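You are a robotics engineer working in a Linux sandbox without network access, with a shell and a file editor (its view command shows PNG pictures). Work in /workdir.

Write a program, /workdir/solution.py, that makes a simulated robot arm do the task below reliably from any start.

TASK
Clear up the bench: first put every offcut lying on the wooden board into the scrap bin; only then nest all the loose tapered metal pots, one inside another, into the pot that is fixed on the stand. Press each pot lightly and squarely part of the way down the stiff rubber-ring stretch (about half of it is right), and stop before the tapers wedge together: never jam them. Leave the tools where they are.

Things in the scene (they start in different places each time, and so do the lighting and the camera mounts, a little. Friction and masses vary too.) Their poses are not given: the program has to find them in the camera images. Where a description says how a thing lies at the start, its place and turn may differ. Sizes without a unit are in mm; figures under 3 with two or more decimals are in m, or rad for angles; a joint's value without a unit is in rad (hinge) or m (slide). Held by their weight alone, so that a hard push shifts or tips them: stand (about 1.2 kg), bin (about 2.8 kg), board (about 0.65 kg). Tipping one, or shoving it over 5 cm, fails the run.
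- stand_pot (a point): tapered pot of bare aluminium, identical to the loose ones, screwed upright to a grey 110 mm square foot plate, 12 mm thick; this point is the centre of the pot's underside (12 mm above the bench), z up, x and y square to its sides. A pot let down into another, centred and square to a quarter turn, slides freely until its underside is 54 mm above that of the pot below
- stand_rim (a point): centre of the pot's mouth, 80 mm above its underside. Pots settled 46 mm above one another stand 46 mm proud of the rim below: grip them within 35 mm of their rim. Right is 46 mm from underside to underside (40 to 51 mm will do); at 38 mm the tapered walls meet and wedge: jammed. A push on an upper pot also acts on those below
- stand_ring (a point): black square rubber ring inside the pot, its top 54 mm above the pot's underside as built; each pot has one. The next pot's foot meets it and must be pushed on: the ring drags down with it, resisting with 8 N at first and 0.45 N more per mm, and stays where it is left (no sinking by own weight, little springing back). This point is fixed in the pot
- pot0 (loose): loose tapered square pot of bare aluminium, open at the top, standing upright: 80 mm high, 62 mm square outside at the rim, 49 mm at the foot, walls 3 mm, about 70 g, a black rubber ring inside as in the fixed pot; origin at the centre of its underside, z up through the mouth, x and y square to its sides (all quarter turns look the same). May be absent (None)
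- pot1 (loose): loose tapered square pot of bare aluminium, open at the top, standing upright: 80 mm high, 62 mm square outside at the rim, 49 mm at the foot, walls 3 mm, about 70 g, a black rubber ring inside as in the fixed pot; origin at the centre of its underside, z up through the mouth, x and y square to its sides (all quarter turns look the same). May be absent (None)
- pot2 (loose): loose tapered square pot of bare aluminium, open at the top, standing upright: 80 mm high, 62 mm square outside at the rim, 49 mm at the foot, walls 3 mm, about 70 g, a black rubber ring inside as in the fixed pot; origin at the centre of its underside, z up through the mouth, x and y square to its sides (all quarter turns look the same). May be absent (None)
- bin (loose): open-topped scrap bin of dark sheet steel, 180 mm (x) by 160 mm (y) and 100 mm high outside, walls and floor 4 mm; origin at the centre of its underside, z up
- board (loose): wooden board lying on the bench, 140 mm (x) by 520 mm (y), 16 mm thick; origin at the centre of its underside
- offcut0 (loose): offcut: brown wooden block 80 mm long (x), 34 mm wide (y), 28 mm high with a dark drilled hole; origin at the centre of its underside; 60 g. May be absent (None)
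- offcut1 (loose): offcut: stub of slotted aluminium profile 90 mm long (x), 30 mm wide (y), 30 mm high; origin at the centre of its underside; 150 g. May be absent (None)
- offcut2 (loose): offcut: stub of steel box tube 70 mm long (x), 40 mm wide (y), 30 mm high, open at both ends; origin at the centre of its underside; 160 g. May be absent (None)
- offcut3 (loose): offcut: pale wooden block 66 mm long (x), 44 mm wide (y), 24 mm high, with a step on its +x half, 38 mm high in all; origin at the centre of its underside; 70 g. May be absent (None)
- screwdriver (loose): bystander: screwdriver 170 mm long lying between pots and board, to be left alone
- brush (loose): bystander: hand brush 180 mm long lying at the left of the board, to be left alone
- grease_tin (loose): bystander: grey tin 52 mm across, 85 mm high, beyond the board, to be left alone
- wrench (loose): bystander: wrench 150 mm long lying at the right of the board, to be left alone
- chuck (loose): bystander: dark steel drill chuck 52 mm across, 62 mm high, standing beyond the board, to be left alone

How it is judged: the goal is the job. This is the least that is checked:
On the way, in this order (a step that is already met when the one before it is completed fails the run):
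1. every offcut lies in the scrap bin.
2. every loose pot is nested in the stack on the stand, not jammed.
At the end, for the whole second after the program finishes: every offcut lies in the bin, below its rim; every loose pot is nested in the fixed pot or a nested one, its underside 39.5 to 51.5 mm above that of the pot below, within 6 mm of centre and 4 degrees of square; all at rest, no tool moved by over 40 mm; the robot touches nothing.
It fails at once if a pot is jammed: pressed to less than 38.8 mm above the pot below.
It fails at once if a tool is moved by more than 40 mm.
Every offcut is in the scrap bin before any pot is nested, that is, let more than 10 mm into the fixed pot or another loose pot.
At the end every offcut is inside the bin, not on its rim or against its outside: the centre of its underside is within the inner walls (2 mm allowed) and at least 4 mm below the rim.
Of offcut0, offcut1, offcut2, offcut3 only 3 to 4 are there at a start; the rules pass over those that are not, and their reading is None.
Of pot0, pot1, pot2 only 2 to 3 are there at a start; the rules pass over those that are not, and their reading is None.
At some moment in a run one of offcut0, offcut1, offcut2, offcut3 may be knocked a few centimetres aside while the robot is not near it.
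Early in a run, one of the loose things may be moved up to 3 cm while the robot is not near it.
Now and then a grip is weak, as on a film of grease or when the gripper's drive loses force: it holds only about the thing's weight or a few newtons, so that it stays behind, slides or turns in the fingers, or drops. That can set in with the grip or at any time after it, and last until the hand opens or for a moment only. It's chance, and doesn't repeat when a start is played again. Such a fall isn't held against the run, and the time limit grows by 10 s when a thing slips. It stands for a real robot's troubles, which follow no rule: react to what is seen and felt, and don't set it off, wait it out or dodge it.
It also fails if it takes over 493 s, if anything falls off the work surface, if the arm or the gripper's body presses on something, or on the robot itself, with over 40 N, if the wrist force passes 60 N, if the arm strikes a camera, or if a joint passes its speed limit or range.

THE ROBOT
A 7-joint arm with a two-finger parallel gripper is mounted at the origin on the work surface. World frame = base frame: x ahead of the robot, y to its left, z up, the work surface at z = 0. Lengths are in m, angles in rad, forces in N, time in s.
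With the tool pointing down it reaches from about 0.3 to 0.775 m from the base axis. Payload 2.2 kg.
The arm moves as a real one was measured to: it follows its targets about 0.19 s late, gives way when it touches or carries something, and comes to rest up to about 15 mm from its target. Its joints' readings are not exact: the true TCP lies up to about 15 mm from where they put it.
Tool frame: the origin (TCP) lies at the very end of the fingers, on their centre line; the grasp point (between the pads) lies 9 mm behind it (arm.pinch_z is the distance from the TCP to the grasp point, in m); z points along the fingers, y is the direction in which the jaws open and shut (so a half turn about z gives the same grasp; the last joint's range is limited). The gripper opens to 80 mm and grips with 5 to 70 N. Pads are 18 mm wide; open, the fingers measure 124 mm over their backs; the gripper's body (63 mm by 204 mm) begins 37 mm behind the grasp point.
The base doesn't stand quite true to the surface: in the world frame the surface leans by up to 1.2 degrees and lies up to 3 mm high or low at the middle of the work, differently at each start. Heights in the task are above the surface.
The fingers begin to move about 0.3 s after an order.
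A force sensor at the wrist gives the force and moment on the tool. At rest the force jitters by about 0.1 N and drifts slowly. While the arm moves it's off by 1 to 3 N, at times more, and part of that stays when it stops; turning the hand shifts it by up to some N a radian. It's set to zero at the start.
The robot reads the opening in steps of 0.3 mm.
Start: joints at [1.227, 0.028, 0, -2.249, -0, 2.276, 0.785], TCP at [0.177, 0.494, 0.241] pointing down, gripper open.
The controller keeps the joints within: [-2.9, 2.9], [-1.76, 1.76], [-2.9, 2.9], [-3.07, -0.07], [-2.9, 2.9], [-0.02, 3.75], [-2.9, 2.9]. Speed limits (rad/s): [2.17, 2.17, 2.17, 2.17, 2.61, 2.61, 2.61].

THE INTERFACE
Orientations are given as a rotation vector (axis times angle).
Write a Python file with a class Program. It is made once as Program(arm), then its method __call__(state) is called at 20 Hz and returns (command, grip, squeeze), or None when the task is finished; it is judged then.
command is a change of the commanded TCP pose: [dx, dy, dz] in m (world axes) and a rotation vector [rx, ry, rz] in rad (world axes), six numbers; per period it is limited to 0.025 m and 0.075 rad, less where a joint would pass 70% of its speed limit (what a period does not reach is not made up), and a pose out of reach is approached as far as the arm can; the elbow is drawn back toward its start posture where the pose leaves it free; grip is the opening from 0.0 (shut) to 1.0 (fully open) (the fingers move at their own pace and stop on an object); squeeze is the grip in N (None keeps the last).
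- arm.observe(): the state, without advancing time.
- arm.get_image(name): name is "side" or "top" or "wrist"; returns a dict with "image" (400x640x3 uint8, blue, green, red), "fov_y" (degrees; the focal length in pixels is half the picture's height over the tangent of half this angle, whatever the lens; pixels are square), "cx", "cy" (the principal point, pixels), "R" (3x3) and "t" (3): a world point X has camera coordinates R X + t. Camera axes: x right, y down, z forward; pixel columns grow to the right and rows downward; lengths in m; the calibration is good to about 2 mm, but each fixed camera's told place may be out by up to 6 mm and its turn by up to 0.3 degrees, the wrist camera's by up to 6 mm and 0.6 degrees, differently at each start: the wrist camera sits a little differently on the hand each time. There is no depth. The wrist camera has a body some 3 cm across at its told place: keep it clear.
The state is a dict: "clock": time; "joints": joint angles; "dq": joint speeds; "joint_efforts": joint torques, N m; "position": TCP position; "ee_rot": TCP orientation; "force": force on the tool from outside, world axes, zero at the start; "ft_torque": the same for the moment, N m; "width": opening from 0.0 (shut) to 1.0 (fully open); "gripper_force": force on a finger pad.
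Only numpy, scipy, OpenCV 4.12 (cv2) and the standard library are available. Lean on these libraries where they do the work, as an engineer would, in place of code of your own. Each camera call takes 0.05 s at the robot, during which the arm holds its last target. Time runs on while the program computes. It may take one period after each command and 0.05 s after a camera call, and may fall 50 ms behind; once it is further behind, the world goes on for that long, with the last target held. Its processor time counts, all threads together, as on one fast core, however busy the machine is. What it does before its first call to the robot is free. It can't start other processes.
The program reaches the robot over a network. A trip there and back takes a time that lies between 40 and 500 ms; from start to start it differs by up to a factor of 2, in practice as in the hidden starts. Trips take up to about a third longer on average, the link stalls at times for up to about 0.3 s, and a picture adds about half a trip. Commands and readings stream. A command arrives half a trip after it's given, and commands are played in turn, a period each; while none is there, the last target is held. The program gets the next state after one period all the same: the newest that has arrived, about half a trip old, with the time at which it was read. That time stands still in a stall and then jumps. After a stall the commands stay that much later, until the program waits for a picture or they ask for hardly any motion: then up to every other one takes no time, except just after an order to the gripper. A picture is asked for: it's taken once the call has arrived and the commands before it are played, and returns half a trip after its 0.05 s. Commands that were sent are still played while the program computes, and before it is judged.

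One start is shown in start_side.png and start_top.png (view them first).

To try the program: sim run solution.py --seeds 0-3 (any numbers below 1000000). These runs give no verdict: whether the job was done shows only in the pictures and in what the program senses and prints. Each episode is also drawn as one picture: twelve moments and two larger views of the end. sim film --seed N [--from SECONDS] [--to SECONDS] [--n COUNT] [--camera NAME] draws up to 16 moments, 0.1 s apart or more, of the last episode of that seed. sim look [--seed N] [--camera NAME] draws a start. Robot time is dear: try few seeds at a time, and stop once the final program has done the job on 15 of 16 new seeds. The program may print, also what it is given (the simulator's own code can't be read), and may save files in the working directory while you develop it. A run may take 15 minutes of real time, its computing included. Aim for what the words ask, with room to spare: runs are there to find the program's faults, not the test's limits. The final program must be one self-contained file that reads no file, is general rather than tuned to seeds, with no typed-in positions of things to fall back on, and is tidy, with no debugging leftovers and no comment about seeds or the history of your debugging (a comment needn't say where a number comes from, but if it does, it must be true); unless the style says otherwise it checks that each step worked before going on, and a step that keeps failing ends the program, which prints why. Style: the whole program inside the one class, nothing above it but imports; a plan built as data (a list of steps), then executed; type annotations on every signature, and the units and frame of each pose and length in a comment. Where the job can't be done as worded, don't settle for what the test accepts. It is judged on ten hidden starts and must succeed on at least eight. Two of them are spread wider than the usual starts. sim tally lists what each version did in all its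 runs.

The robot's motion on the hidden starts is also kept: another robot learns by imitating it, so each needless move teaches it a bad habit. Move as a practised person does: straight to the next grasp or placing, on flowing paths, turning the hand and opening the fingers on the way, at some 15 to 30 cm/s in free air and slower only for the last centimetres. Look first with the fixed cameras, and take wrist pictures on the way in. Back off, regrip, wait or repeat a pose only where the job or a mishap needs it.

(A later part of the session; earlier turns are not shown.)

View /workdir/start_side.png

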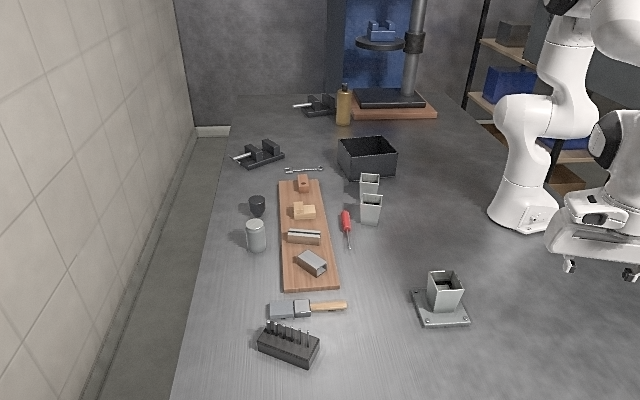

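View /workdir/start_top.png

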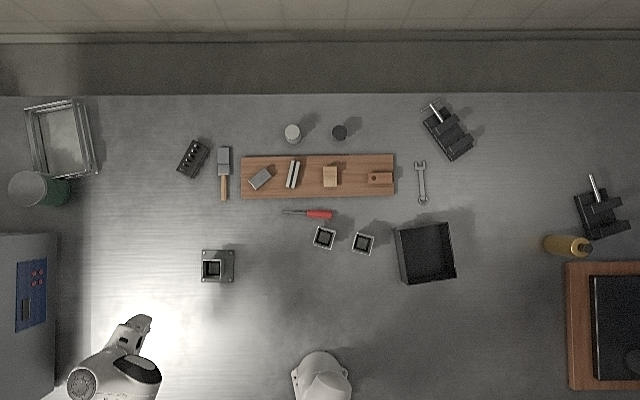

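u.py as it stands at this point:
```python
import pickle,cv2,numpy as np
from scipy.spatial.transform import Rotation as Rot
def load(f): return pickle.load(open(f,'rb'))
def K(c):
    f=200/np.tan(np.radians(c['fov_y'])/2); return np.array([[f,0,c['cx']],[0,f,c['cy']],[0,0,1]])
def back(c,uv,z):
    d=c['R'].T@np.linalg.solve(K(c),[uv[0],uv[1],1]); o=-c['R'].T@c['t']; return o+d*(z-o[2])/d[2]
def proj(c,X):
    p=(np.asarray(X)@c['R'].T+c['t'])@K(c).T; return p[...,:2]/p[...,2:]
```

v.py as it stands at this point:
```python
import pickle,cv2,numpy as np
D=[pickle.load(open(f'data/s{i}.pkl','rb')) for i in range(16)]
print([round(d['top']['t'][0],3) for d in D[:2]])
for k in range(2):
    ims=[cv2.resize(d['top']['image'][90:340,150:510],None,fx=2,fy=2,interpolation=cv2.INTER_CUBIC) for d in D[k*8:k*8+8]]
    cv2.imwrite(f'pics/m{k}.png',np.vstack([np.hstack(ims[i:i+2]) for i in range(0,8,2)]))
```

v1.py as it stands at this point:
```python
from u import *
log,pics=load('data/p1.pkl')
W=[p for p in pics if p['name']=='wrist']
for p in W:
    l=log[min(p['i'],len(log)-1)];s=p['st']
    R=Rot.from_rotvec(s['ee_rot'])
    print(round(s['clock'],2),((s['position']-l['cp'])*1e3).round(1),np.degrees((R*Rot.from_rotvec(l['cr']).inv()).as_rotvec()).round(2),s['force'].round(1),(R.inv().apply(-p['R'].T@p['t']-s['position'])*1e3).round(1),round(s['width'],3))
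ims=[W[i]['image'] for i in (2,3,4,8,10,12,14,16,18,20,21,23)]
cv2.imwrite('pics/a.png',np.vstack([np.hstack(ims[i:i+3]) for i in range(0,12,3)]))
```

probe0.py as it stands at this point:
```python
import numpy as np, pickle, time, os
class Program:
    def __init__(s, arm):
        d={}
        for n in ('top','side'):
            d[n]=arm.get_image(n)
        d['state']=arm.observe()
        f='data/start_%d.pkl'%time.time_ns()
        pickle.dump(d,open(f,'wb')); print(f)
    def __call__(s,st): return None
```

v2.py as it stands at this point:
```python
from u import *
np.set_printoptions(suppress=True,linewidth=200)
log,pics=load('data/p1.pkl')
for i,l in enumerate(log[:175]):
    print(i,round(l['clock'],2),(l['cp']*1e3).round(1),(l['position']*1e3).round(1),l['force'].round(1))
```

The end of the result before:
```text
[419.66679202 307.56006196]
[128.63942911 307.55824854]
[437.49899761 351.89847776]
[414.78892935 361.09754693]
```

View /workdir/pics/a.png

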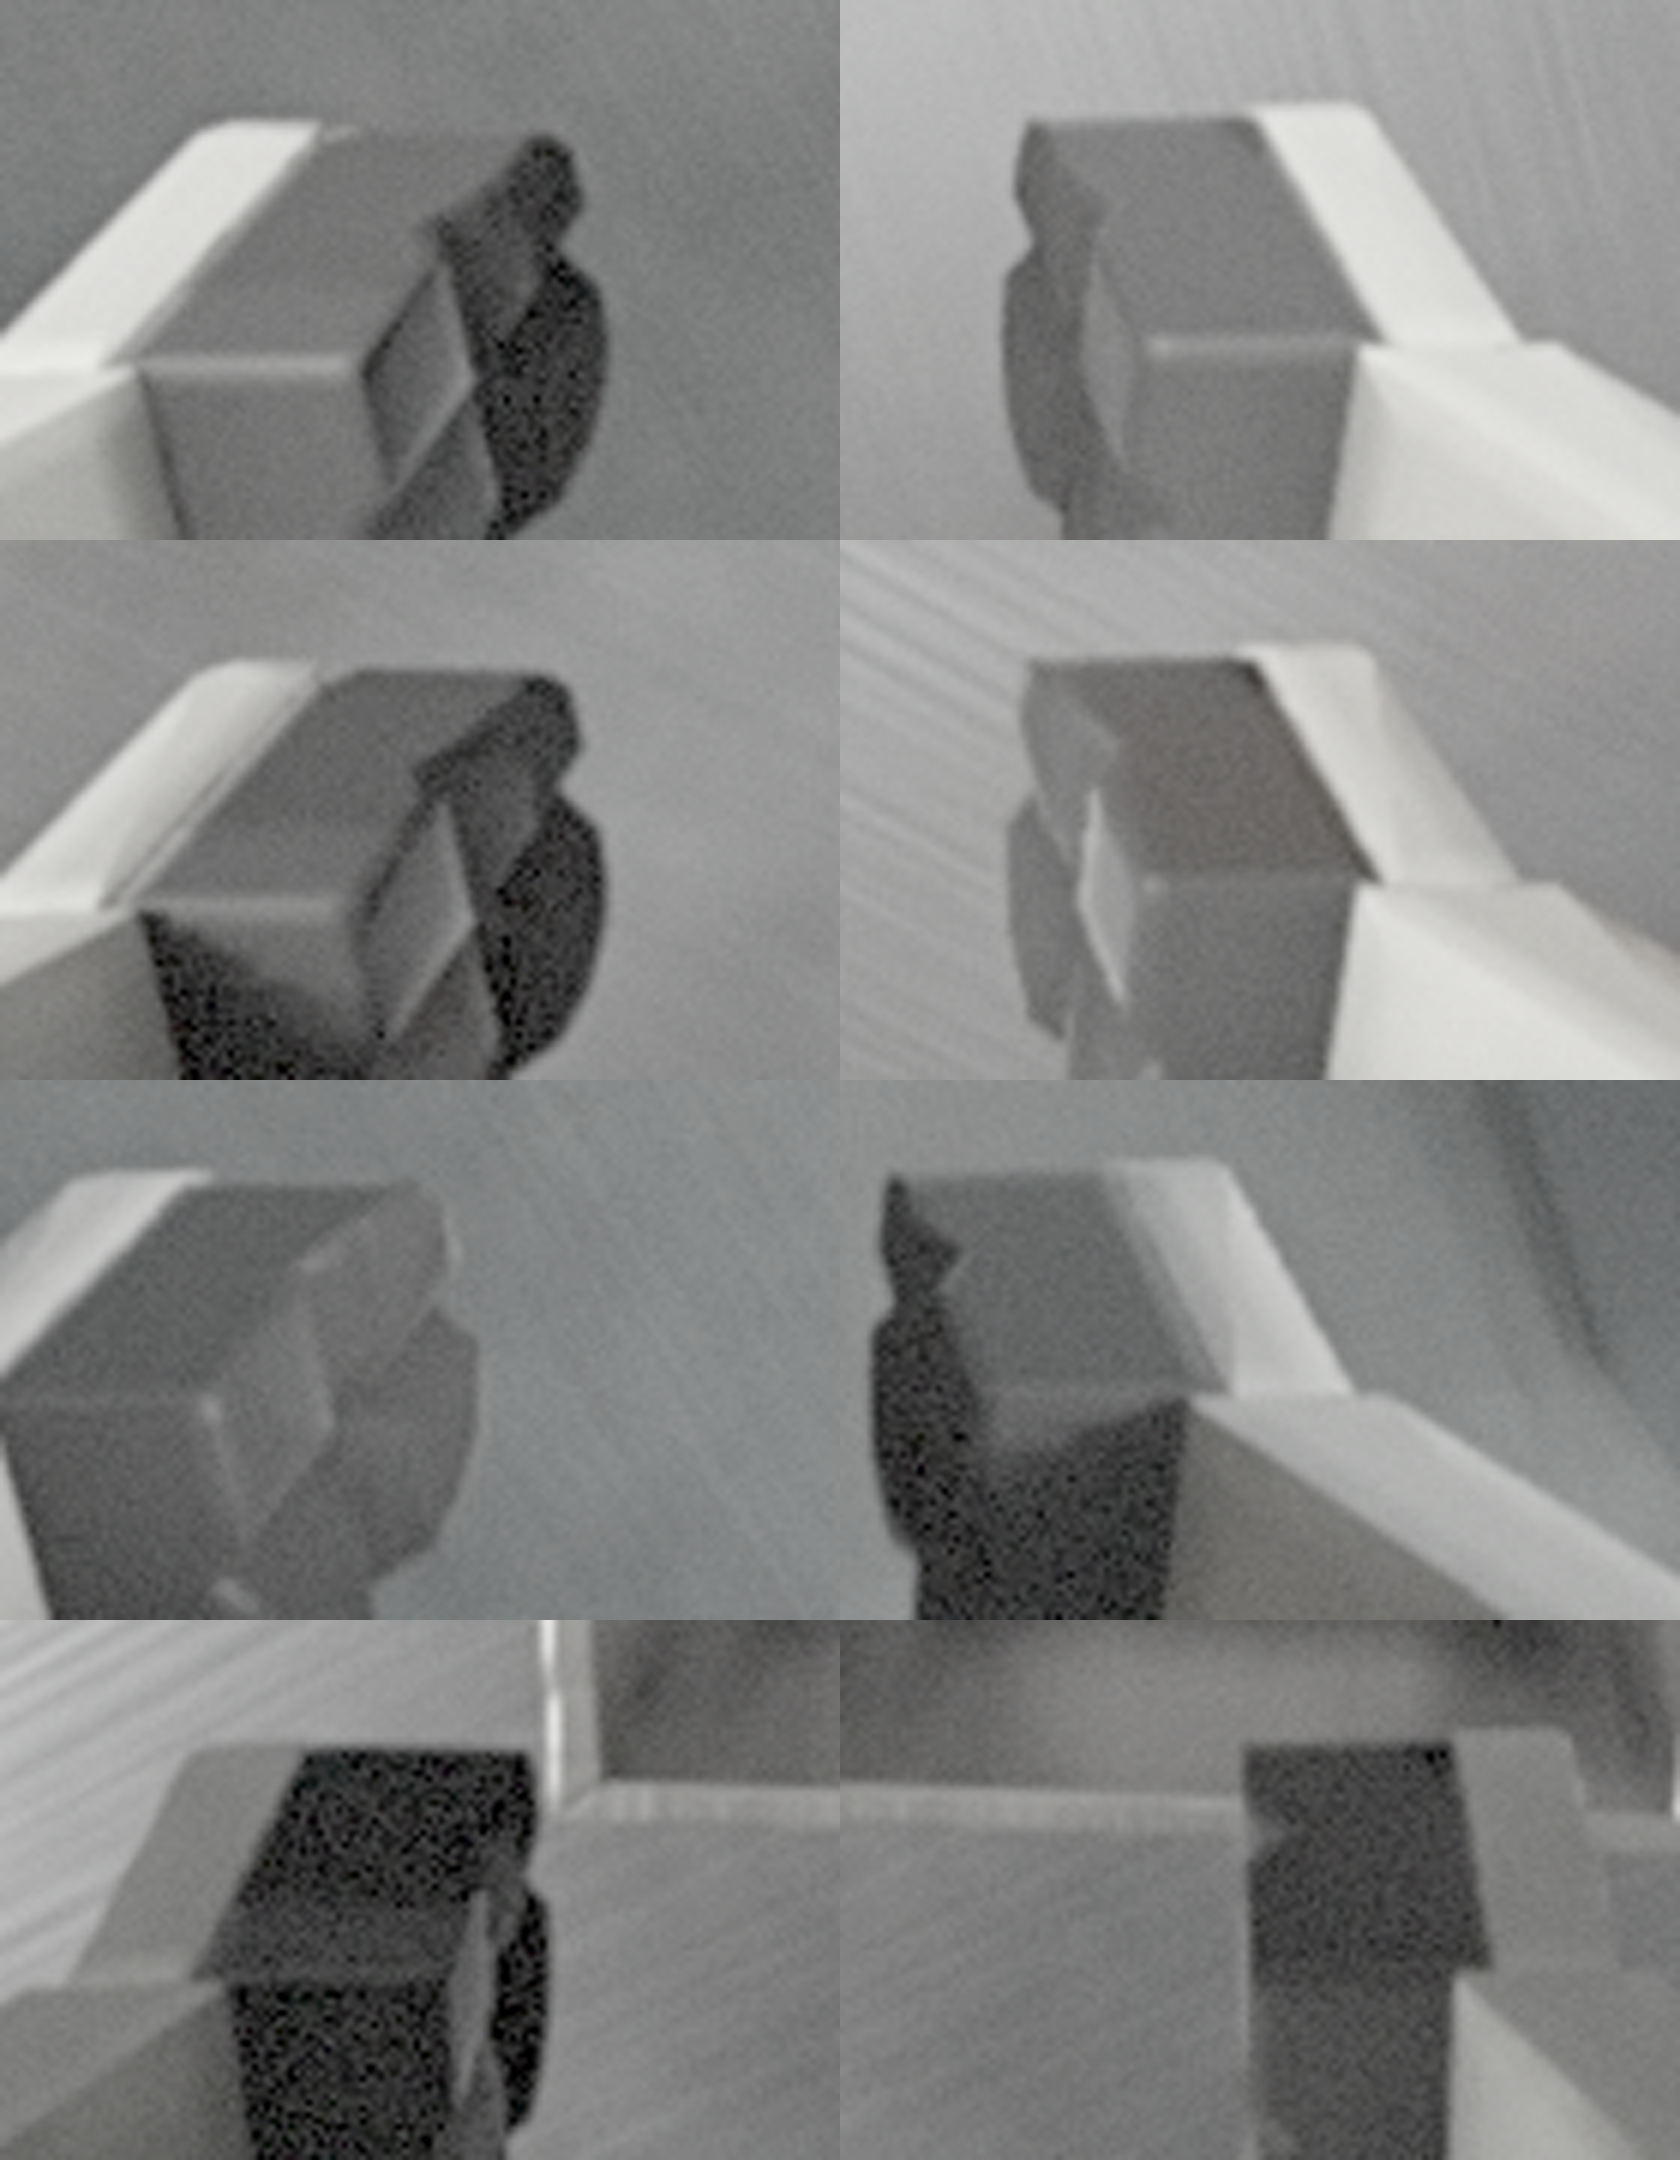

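```bash
cd /workdir; sed -i "s/('top','side')/('top','side','wrist')/" probe0.py; sim run probe0.py --seeds 16-39 > log0.txt; grep -E "seed|data" log0.txt | paste - - | awk '{gsub(":","",$2); print "mv "$6" data/s"$2".pkl"}' | sh; ls data | wc -l
python3 -c "
from u import *
D=[load(f'data/s{i}.pkl') for i in range(16,40)]
ims=[d['top']['image'][70:340,110:550] for d in D]
cv2.imwrite('pics/a.png',np.vstack([np.hstack(ims[i:i+4]) for i in range(0,24,4)]))
ims=[d['wrist']['image'][260:] for d in D]
cv2.imwrite('pics/b.png',np.vstack([np.hstack(ims[i:i+3]) for i in range(0,24,3)]))
print([round(d['state']['clock'],2) for d in D])
"
```

View /workdir/pics/a.png

View /workdir/pics/b.png

```text
41
[1.55, 1.44, 1.88, 1.48, 1.3, 2.14, 1.51, 1.91, 2.1, 1.65, 1.96, 2.17, 2.05, 2.16, 1.58, 1.96, 2.15, 2.17, 1.51, 1.94, 2.09, 1.47, 1.29, 1.6]
```

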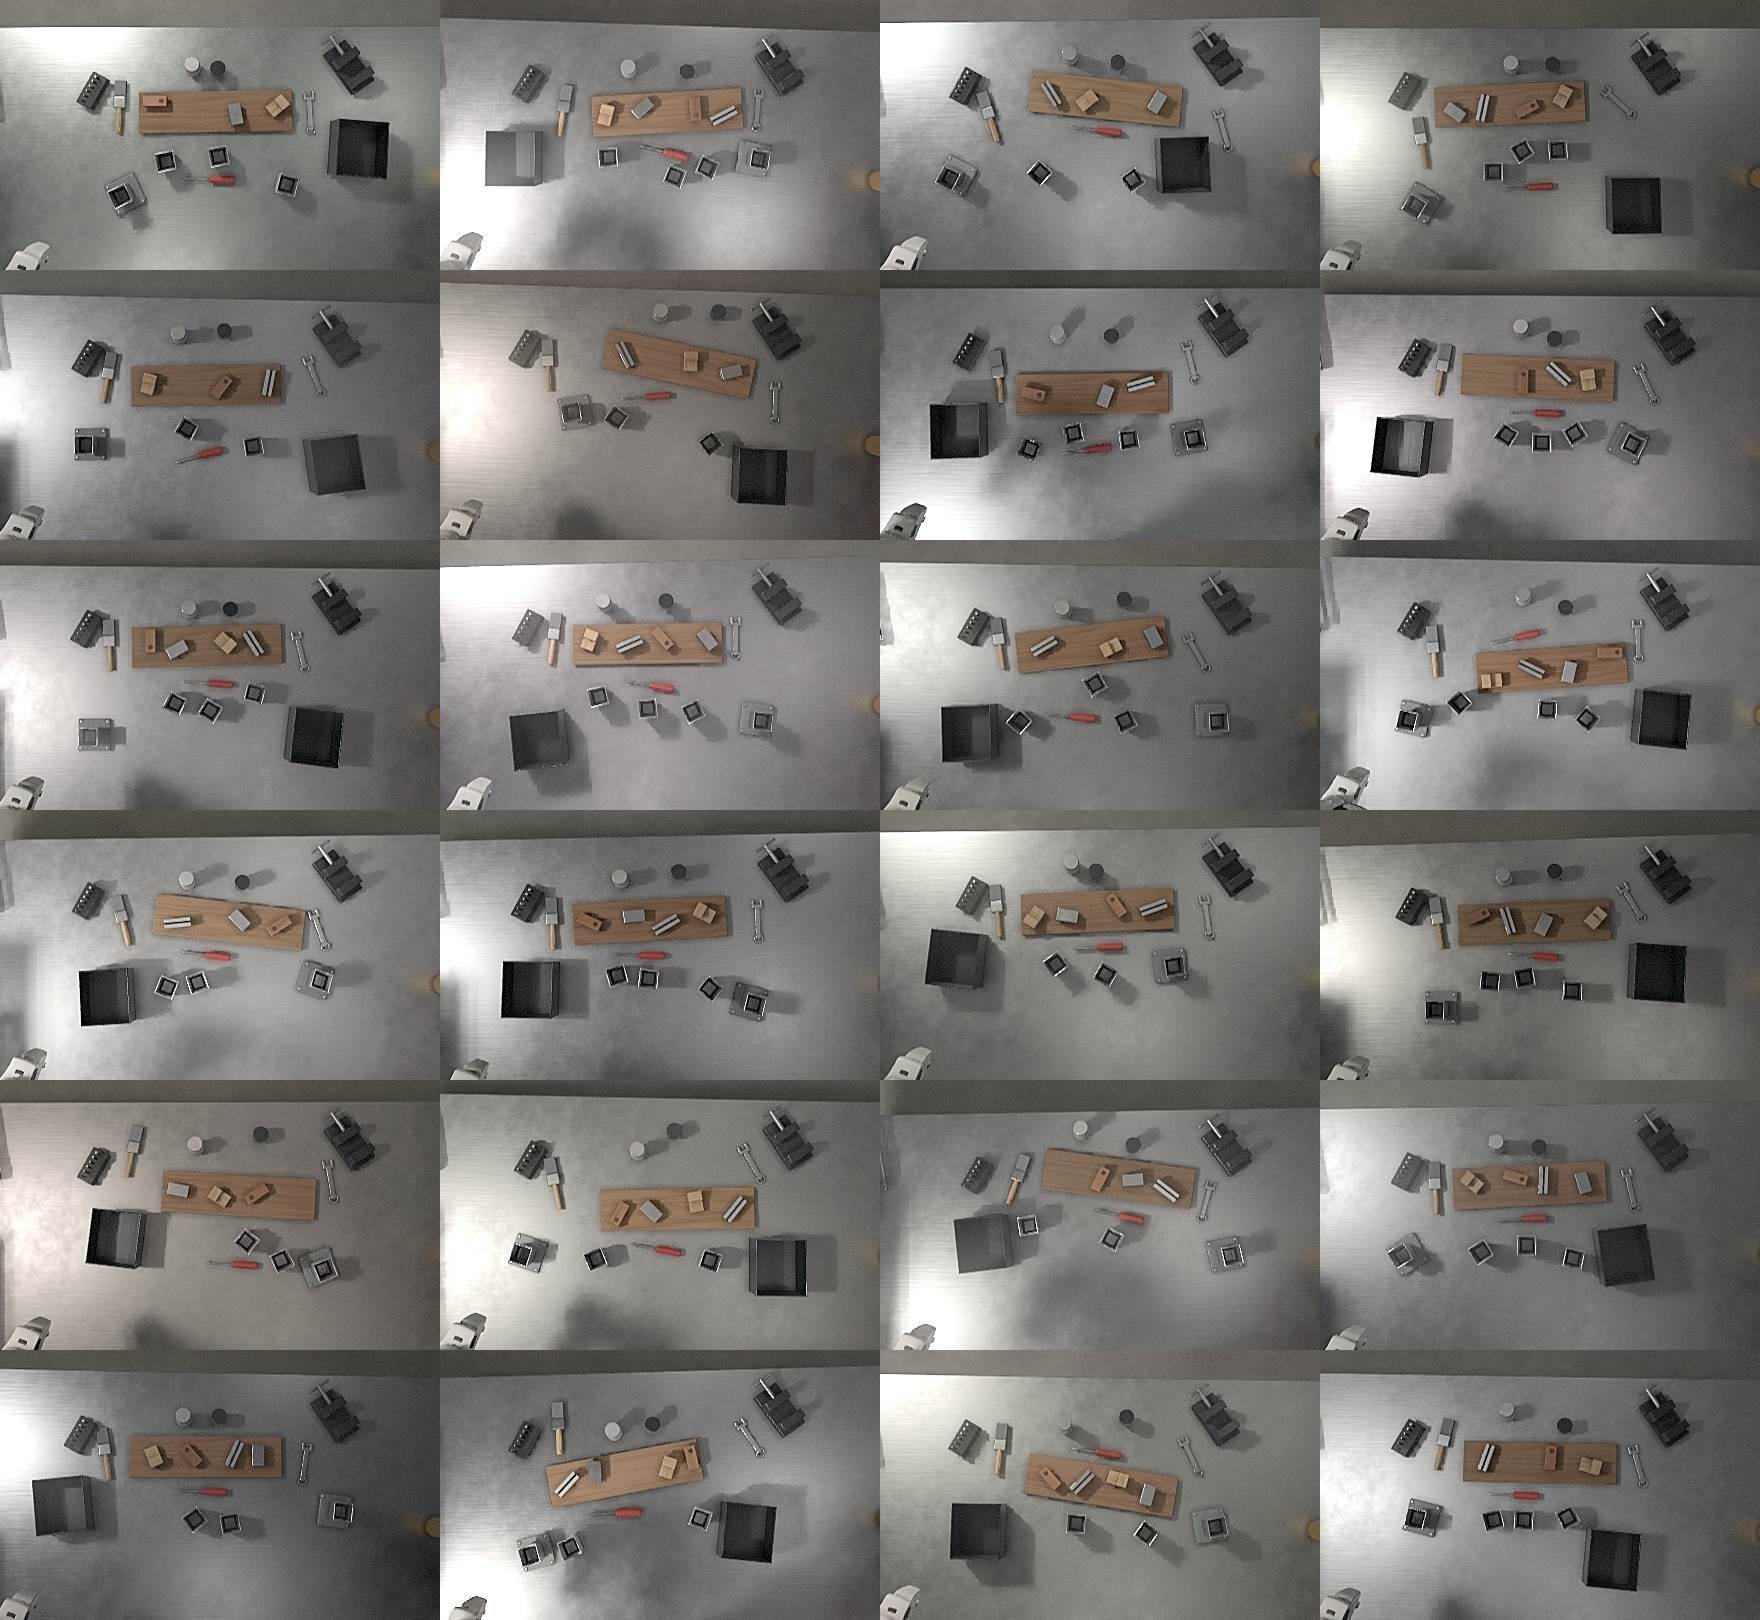

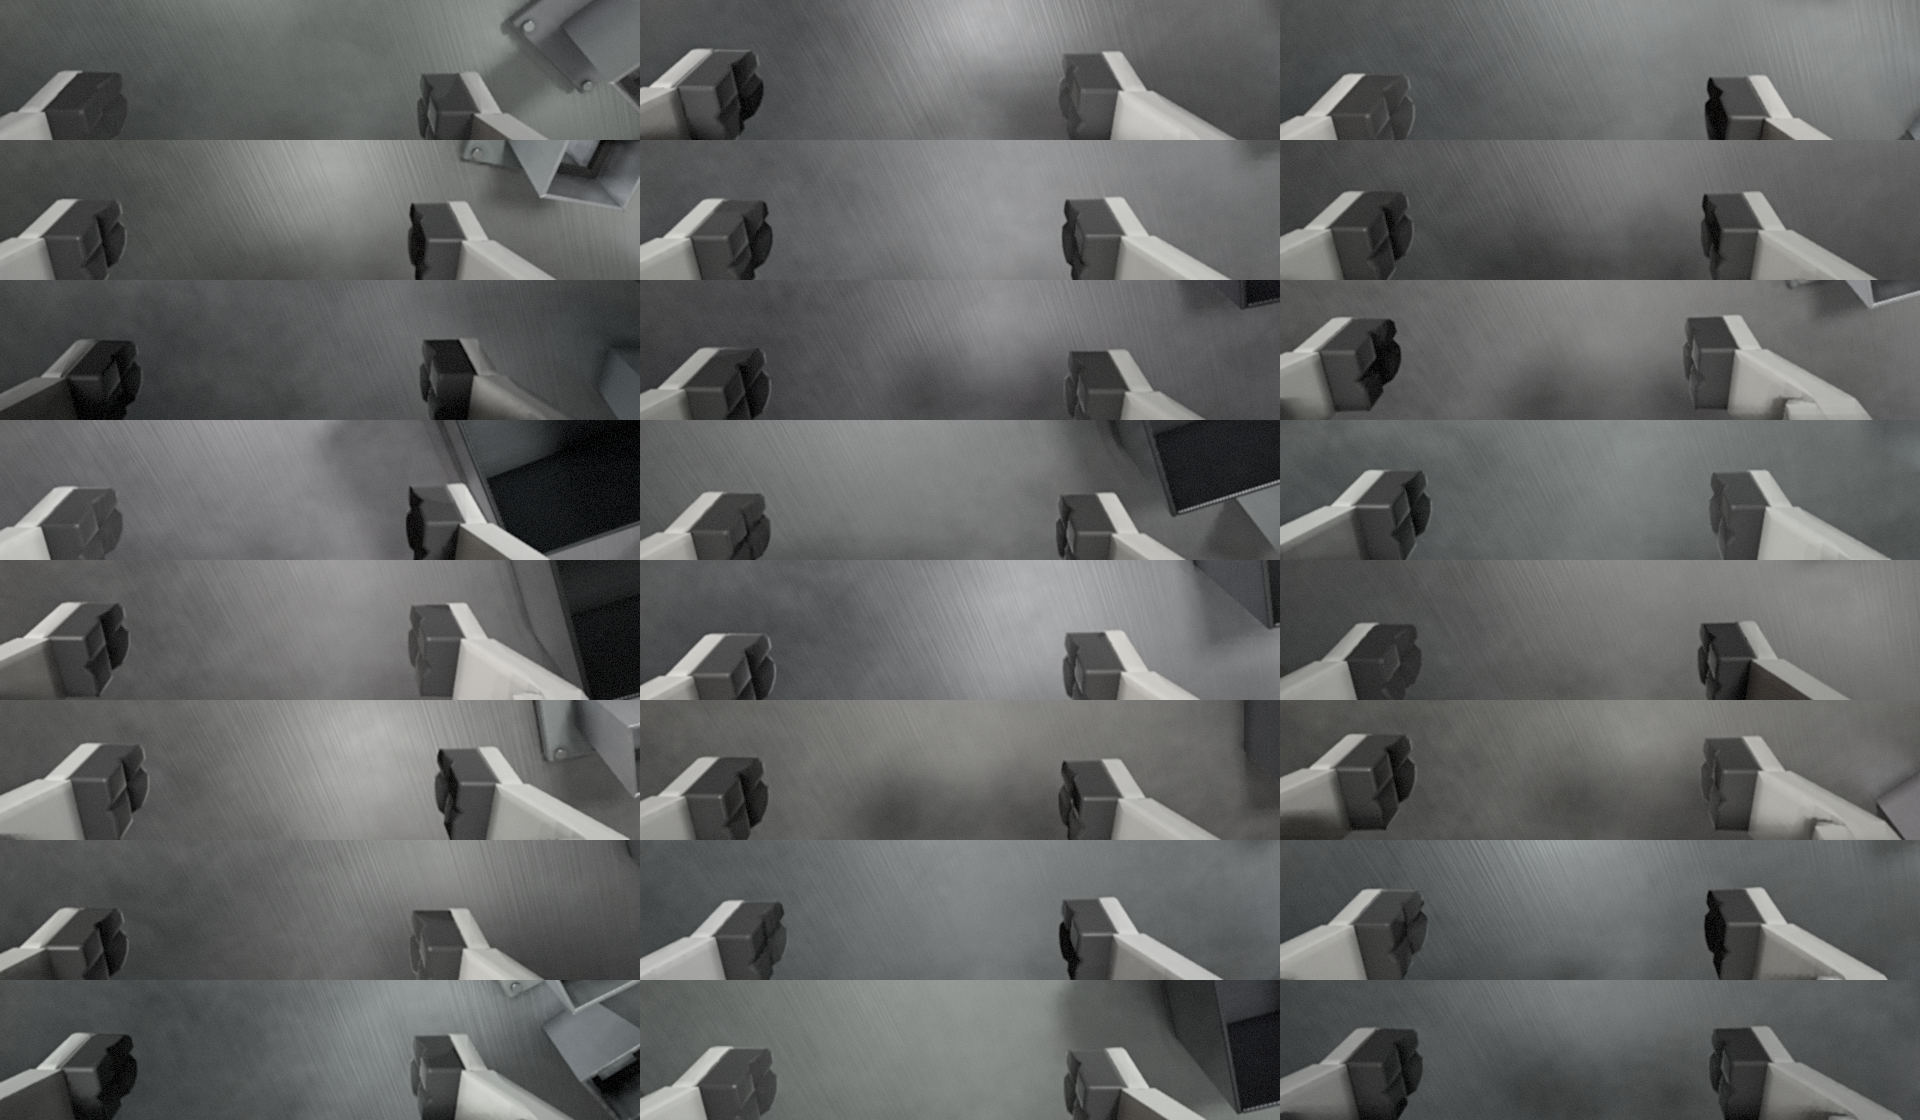

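```bash
cd /workdir; cat > vis.py <<'E'
from __future__ import annotations

import itertools
from dataclasses import dataclass, field
from typing import Any, Callable, Generator

import cv2
import numpy as np
from scipy.optimize import least_squares
from scipy.spatial.transform import Rotation


class Program:
    @dataclass
    class Shape:
        """Wire model of a thing: lengths in m, in the thing's own frame."""
        name: str
        size: tuple[float, float, float]   # extent along x, y, z
        edges: np.ndarray                  # (n, 2, 3) end points
        sign: np.ndarray                   # (n,) +1 brighter on the edge's left, -1 darker, 0 either
        faces: np.ndarray                  # (n, 2, 3) outward normals of the two faces that meet there
        turn: float                        # smallest yaw, rad, after which it looks the same

    class View:
        """One picture, with its camera given in the frame in which things are sought."""

        def __init__(self, shot: dict[str, Any], to_camera: np.ndarray) -> None:
            """to_camera: 4x4 transform, m, from that frame to the camera's."""
            self.shot = shot
            image = shot["image"].astype(np.float32)
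            focal = image.shape[0] / 2 / np.tan(np.radians(shot["fov_y"]) / 2)
            self.lens = np.array([[focal, 0, shot["cx"]], [0, focal, shot["cy"]], [0, 0, 1]])
            blue, _, red = cv2.split(image)
            self.tone = cv2.merge([np.log(cv2.cvtColor(image, cv2.COLOR_BGR2GRAY) + 20),
                                   2 * (red - blue) / (red + blue + 40)])   # brightness, warmth
            self.slopes: dict[float, np.ndarray] = {}
            self.place(to_camera)

        def place(self, to_camera: np.ndarray) -> None:
            """Put the camera elsewhere; to_camera as above."""
            self.matrix = self.lens @ to_camera[:3]
            self.eye = np.linalg.inv(to_camera)[:3, 3]

        def project(self, points: np.ndarray) -> np.ndarray:
            """Pixels (..., 2) of points (..., 3), m."""
            image = points.reshape(-1, 3) @ self.matrix[:, :3].T + self.matrix[:, 3]
            return (image[:, :2] / np.maximum(image[:, 2:], 1e-3)).reshape(*points.shape[:-1], 2)

        def slope(self, blur: float) -> np.ndarray:
            """Gradients of the tone at a blur in pixels, scaled to read as the height of a step."""
            if blur not in self.slopes:
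                soft = cv2.GaussianBlur(self.tone, (0, 0), blur)
                scale = 2.5 * np.hypot(blur, 0.9) / 8
                self.slopes[blur] = np.dstack([cv2.Sobel(soft, -1, 1, 0, scale=scale),
                                               cv2.Sobel(soft, -1, 0, 1, scale=scale)])
            return self.slopes[blur]

        @staticmethod
        def sample(layer: np.ndarray, pixels: np.ndarray) -> np.ndarray:
            """Values of a layer at pixels (n, ..., 2); zero outside the picture."""
            grid = np.ascontiguousarray(pixels.reshape(len(pixels), -1, 2), np.float32)
            return cv2.remap(layer, grid, None, cv2.INTER_LINEAR).reshape(*pixels.shape[:-1], -1)

    # ------------------------------------------------------------------ geometry

    @staticmethod
    def frame(pose: np.ndarray) -> np.ndarray:
        """4x4 transform of a pose."""
        out = np.eye(4)
        out[:3, :3] = (Rotation.from_rotvec([pose[4], pose[5], 0]) * Rotation.from_rotvec([0, 0, pose[3]])).as_matrix()
        out[:3, 3] = pose[:3]
        return out

    @classmethod
    def put(cls, pose: np.ndarray, points: np.ndarray) -> np.ndarray:
        """Points (..., 3), m, of a thing's own frame in the frame in which its pose is given."""
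        transform = cls.frame(pose)
        return points @ transform[:3, :3].T + transform[:3, 3]

    @staticmethod
    def loop(half_x: float, half_y: float, z: float, x: float = 0.0) -> np.ndarray:
        """Corners, m, counter-clockwise, of a level rectangle centred at (x, 0, z)."""
        return np.array([[x + half_x, -half_y, z], [x + half_x, half_y, z],
                         [x - half_x, half_y, z], [x - half_x, -half_y, z]])

    @staticmethod
    def outline(corners: np.ndarray, sign: int = 0) -> list[tuple]:
        """Edges of a level polygon, m, that is seen from above."""
        up = np.array([0.0, 0.0, 1.0])
        return [(a, b, sign, up, up) for a, b in zip(corners, np.roll(corners, -1, 0))]

    @staticmethod
    def walls(top: np.ndarray, foot: np.ndarray) -> list[tuple]:
        """Upright and bottom edges of the walls between two loops, m."""
        normals = np.cross(np.roll(foot, -1, 0) - foot, top - foot)
        normals /= np.linalg.norm(normals, axis=1, keepdims=True)
        return [edge for i in range(4) for edge in ((top[i], foot[i], 0, normals[i], normals[i - 1]),
                                                    (foot[i], foot[(i + 1) % 4], 0, normals[i], normals[i]))]

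    @classmethod
    def shape(cls, name: str, size: tuple[float, float, float], turn: float, edges: list[tuple],
              piece: float = 0.045) -> Program.Shape:
        """A wire model whose edges are cut into pieces no longer than piece, m."""
        rows = []
        for a, b, sign, one, other in edges:
            cuts = np.linspace(a, b, int(np.ceil(np.linalg.norm(b - a) / piece - 1e-6)) + 1)
            rows += [((p, q), sign, (one, other)) for p, q in zip(cuts, cuts[1:])]
        return cls.Shape(name, size, *(np.array(column, np.float32) for column in zip(*rows)), turn)

    # ------------------------------------------------------------------ matching wire models to pictures

    @staticmethod
    def contrast(slopes: np.ndarray, normals: np.ndarray, sign: np.ndarray) -> np.ndarray:
        """Height of the step across an edge, from sampled slopes (..., 4) and unit normals (..., 2)."""
        light = slopes[..., 0] * normals[..., 0] + slopes[..., 2] * normals[..., 1]
        warmth = slopes[..., 1] * normals[..., 0] + slopes[..., 3] * normals[..., 1]
        return np.where(sign == 0, np.hypot(light, warmth), np.maximum(light * sign, 0))

    def match(self, views: list[Program.View], shape: Program.Shape, poses: np.ndarray, blur: float) -> np.ndarray:
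        """How well, 0 to 1, the pictures show the shape's edges at each of the poses (n, 6)."""
        if len(poses) > 4000:
            return np.concatenate([self.match(views, shape, part, blur)
                                   for part in np.array_split(poses, len(poses) // 4000 + 1)])
        turns = (Rotation.from_rotvec(np.c_[poses[:, 4:], np.zeros(len(poses))])
                 * Rotation.from_rotvec(np.outer(poses[:, 3], [0, 0, 1]))).as_matrix().astype(np.float32)
        points = shape.edges.reshape(-1, 3)
        ends = points @ turns.transpose(0, 2, 1) + poses[:, None, :3].astype(np.float32)
        total, weight = 0.0, 1e-6
        for view in views:
            pixels = view.project(ends).astype(np.float32).reshape(len(poses), -1, 2, 2)
            start, along = pixels[:, :, 0], pixels[:, :, 1] - pixels[:, :, 0]
            length = np.hypot(along[..., 0], along[..., 1]) + 1e-6
            normals = np.stack([along[..., 1], -along[..., 0]], -1) / length[..., None]
            slopes = sum(view.sample(view.slope(blur), start + share * along) for share in (0.125, 0.375, 0.625, 0.875))
            step = self.contrast(slopes / 4, normals, shape.sign)
            eye = np.einsum("nji,nj->ni", turns, view.eye - poses[:, :3]).astype(np.float32)
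            seen = self.facing(shape, eye) * np.minimum(length / 8, 1)
            total += (seen * step / (step + 0.15)).sum(1)
            weight += seen.sum(1)
        return total / weight

    @staticmethod
    def facing(shape: Program.Shape, eye: np.ndarray) -> np.ndarray:
        """Weights (n, edges), 0 for hidden edges, for cameras at eye (n, 3), m, in the shape's frame."""
        normals = shape.faces.reshape(-1, 3)
        ahead = eye @ normals.T - (shape.faces * shape.edges[:, :1]).sum(-1).ravel()
        ahead = np.maximum(ahead[:, 0::2], ahead[:, 1::2]) / np.linalg.norm(eye, axis=1, keepdims=True)
        return np.clip(4 * ahead - 0.2, 0, 1) * np.where(shape.faces[:, 0, 2] > 0.9, 1, 0.5)

    @staticmethod
    def lattice(pose: np.ndarray, reach: tuple[float, ...], step: tuple[float, ...]) -> np.ndarray:
        """Poses (n, 6) within reach of a pose, a step apart, in its first coordinates (m, rad)."""
        axes = [np.arange(-np.ceil(r / s - 1e-6), np.ceil(r / s - 1e-6) + 1) * s for r, s in zip(reach, step)]
        axes += [np.zeros(1)] * (6 - len(axes))
        return pose + np.stack(np.meshgrid(*axes, indexing="ij"), -1).reshape(-1, 6)

    def climb(self, rate: Callable[[np.ndarray, float], np.ndarray], poses: np.ndarray, step: tuple[float, ...],
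              blurs: tuple[float, ...], keep: int = 24) -> tuple[np.ndarray, np.ndarray]:
        """Beam search from poses a step (m, rad) apart, ever finer: the best poses and their ratings."""
        step = np.array(step, float)
        moves = self.lattice(np.zeros(6), tuple(step), tuple(np.where(step > 0, step, 1)))
        scores = rate(poses, blurs[0])
        for blur in blurs[1:]:
            moves = moves / 2
            poses = np.unique((poses[np.argsort(-scores)[:keep], None] + moves).reshape(-1, 6).round(6), axis=0)
            scores = rate(poses, blur)
        order = np.argsort(-scores)
        return poses[order], scores[order]

    def polish(self, view: Program.View, shape: Program.Shape, pose: np.ndarray, slack: tuple[float, ...]) -> np.ndarray:
        """Least-squares fit of a shape's edges; slack (m, rad) is how far each coordinate may be off."""
        prior, slack = pose.copy(), np.array(slack)
        shares = np.array([0.2, 0.5, 0.8])[:, None]
        for reach in (3.0, 2.0, 1.5):                                   # pixels searched across each edge
            eye = np.linalg.inv(self.frame(pose))[:3] @ np.r_[view.eye, 1]
            seen = self.facing(shape, eye[None])[0]
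            points = shape.edges[:, :1] + shares * (shape.edges[:, 1:] - shape.edges[:, :1])
            pixels = view.project(self.put(pose, points))
            along = (pixels[:, 2] - pixels[:, 0])[:, None]
            normals = along[..., ::-1] * [1, -1] / (np.linalg.norm(along, axis=-1, keepdims=True) + 1e-6)
            shifts = np.arange(-reach, reach + 0.1, 0.25)
            across = pixels[:, :, None] + shifts[:, None] * normals[:, :, None]
            slopes = sum(view.sample(view.slope(0.7), across + slide * along[:, :, None])
                         for slide in (-0.2, -0.1, 0, 0.1, 0.2)) / 5
            step = self.contrast(slopes, normals[:, :, None], shape.sign[:, None, None])
            peak, height = step.argmax(-1), step.max(-1)
            crest = np.maximum(step - 0.8 * height[..., None], 0) + 1e-9
            found = pixels + ((crest * shifts).sum(-1) / crest.sum(-1))[..., None] * normals
            weights = seen[:, None] * height / (height + 0.1) * (peak > 0) * (peak < len(shifts) - 1)

            def misfit(change: np.ndarray) -> np.ndarray:
                off = ((view.project(self.put(prior + change * slack, points)) - found) * normals).sum(-1)
                return np.r_[(weights * off).ravel(), 0.5 * change]

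            fit = least_squares(misfit, (pose - prior) / slack, loss="soft_l1", f_scale=0.4, max_nfev=6)
            pose = prior + fit.x * slack
        return pose
E
cat > t1.py <<'E'
from u import *
from vis import Program as P
import time
np.set_printoptions(suppress=True,precision=2,linewidth=200)
p=P()
log,pics=load('data/p1.pkl'); W=[q for q in pics if q['name']=='wrist']
def T(c):
    M=np.eye(4);M[:3,:3]=c['R'];M[:3,3]=c['t'];return M
def handT(c,s):
    H=np.eye(4);H[:3,:3]=Rot.from_rotvec(s['ee_rot']).as_matrix()@np.diag([1,-1,-1]);H[:3,3]=s['position'];return T(c)@H
def draw(im,v,sh,pose,k=1,col=(0,255,0)):
    eye=np.linalg.inv(p.frame(pose))[:3]@np.r_[v.eye,1]; w=p.facing(sh,eye[None])[0]
    for e,s in zip(v.project(p.put(pose,sh.edges)),w):
        if s>0: cv2.line(im,*[tuple((((q+.5)*k-.5)*16).astype(int).tolist()) for q in e],col,1,cv2.LINE_AA,4)
if __name__=='__main__':
    c=W[0];M=handT(c,c['st']);print(repr(M.round(5)))
    def pt(uv,d): return (np.linalg.inv(M)@np.r_[np.linalg.solve(K(c),[*uv,1])*d,1])[:3]*1e3
    for l,r,d in [((93.8,331.3),(468.8,329.6),.103),((61.3,369.6),(490.4,366.3),.0903),((62.6,371.6),(485.9,367.6),.0903),((70.4,399.6),(481.3,399.6),.0911),((73.8,332.1),(487.6,328.3),.103),((39.6,365.4),(512.9,365.9),.0903),((140.8,368),(426.8,368),.1096),((129,331),(432,329.6),.103)]:
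        print(pt(l,d),pt(r,d))
    top=p.loop(.031,.031,.08)
    rim=p.shape('pot',(.062,.062,.08),np.pi/2,p.outline(top)+p.outline(p.loop(.028,.028,.08),-1),.032)
    full=p.shape('pot',(.062,.062,.08),np.pi/2,p.outline(top)+p.outline(p.loop(.028,.028,.08),-1)+p.walls(top,p.loop(.0245,.0245,0)),.032)
    ims=[]
    for i in range(9,21):
        c=W[i];v=P.View(c,T(c)); pr=np.array([(.534,.238,0,-.25,0,0),(.433,-.028,0,.6,0,0),(.463,-.478,0.012,-.55,0,0)][(i-9)//4])
        t=time.time(); st=(.003,.003,.008,.08)
        ps,sc=p.climb(lambda q,b:p.match([v],rim,q,b),p.lattice(pr,(.021,.021,.016,.16),st),st,(2.5,1.5,1,.7)); t1=time.time()
        q=p.polish(v,rim,ps[0],(.01,.01,.01,.1,.01,.01));t2=time.time()
        q2=p.polish(v,full,q,(.01,.01,.01,.1,.1,.1))
        print(i,round(t1-t,3),round(t2-t1,3),sc[0].round(2),ps[0]*1e3,q*1e3,q2*1e3)
        im=c['image'].copy();draw(im,v,full,q)
        draw(im,v,p.shape('r',(0,0,0),0,p.outline(p.loop(.0259,.0259,.054))+p.outline(p.loop(.0185,.0185,.054))),q,1,(0,0,255))
        ims.append(cv2.resize(im[100:,150:470],None,fx=1.5,fy=1.5))
    cv2.imwrite('pics/a.png',np.vstack([np.hstack(ims[i:i+4]) for i in range(0,12,4)]))
E
export OMP_NUM_THREADS=1 OPENBLAS_NUM_THREADS=1; python3 t1.py
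```

View /workdir/pics/a.png

```text
array([[-0.  , -1.  , -0.  , -0.01],
       [-0.95,  0.  ,  0.32,  0.04],
       [-0.32,  0.  , -0.95,  0.11],
       [ 0.  ,  0.  ,  0.  ,  1.  ]])
[ 5.87 46.72  6.21] [  6.25 -51.74   6.  ]
[ 5.5  46.73 19.77] [  6.17 -52.04  19.45]
[ 5.06 46.43 19.92] [  5.89 -51.01  19.55]
[-1.67 45.16 21.38] [ -1.71 -50.27  21.31]
[ 5.68 51.98  6.28] [  6.57 -56.68   5.88]
[ 6.42 51.73 19.46] [  6.26 -57.22  19.42]
[-7.97 37.48  3.98] [ -8.   -42.43   3.92]
[ 5.94 37.48  6.18] [  6.26 -42.08   6.  ]
9 0.099 0.024 0.7 [ 538.88  232.     11.   -260.      0.      0.  ] [ 540.91  232.07   11.47 -264.83    3.    -22.94] [ 541.49  232.64   11.65 -267.37   10.95  -29.79]
10 0.085 0.013 0.7 [ 539.25  232.     11.   -260.      0.      0.  ] [ 540.63  232.3    11.26 -263.01    3.59  -18.83] [ 541.71  233.23   11.68 -267.78   17.07  -31.32]
11 0.084 0.013 0.67 [ 538.5   232.75   11.   -270.      0.      0.  ] [ 540.88  232.8    11.89 -265.14    3.82  -26.39] [ 541.2   233.1    11.98 -266.62    7.97  -30.28]
12 0.092 0.009 0.66 [ 538.5   233.12   12.   -260.      0.      0.  ] [ 540.2   233.27   12.16 -263.91    2.79  -22.61] [ 540.34  233.32   12.19 -264.24    3.65  -24.26]
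13 0.076 0.012 0.65 [437.88 -35.88   7.   620.     0.     0.  ] [439.45 -35.09   8.06 620.15   5.67 -14.5 ] [439.89 -35.     8.24 620.54   6.34 -19.41]
14 0.075 0.013 0.66 [437.88 -35.88   7.   620.     0.     0.  ] [439.38 -35.11   8.06 620.49   5.76 -13.23] [439.77 -34.99   8.21 620.68   6.92 -17.48]
15 0.079 0.014 0.61 [438.62 -34.     8.   620.     0.     0.  ] [439.33 -33.4    7.98 621.87   6.74  -8.99] [439.48 -33.28   8.05 621.74   8.03 -10.59]
16 0.079 0.011 0.57 [438.62 -33.62   8.   620.     0.     0.  ] [439.08 -32.95   7.92 622.4    8.77  -5.48] [439.23 -32.82   7.99 622.18  10.29  -6.94]
17 0.09 0.012 0.76 [ 456.25 -491.12   17.   -580.      0.      0.  ] [ 456.53 -491.25   16.89 -574.95   -2.67   -3.88] [ 457.31 -491.55   17.17 -575.1    -6.11  -13.25]
18 0.077 0.013 0.75 [ 455.88 -491.12   16.   -580.      0.      0.  ] [ 456.26 -491.38   16.71 -576.4    -2.22   -4.06] [ 456.93 -491.56   16.99 -576.88   -4.01  -11.88]
19 0.085 0.01 0.75 [ 457.38 -490.38   17.   -570.      0.      0.  ] [ 457.42 -490.57   16.95 -572.9    -4.07   -2.26] [ 457.46 -490.89   17.02 -572.2    -7.99   -2.42]
20 0.089 0.012 0.72 [ 458.12 -489.62   17.   -570.      0.      0.  ] [ 458.06 -489.86   16.98 -571.54   -4.18    0.78] [ 457.96 -490.04   16.98 -570.87   -6.62    2.08]
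```

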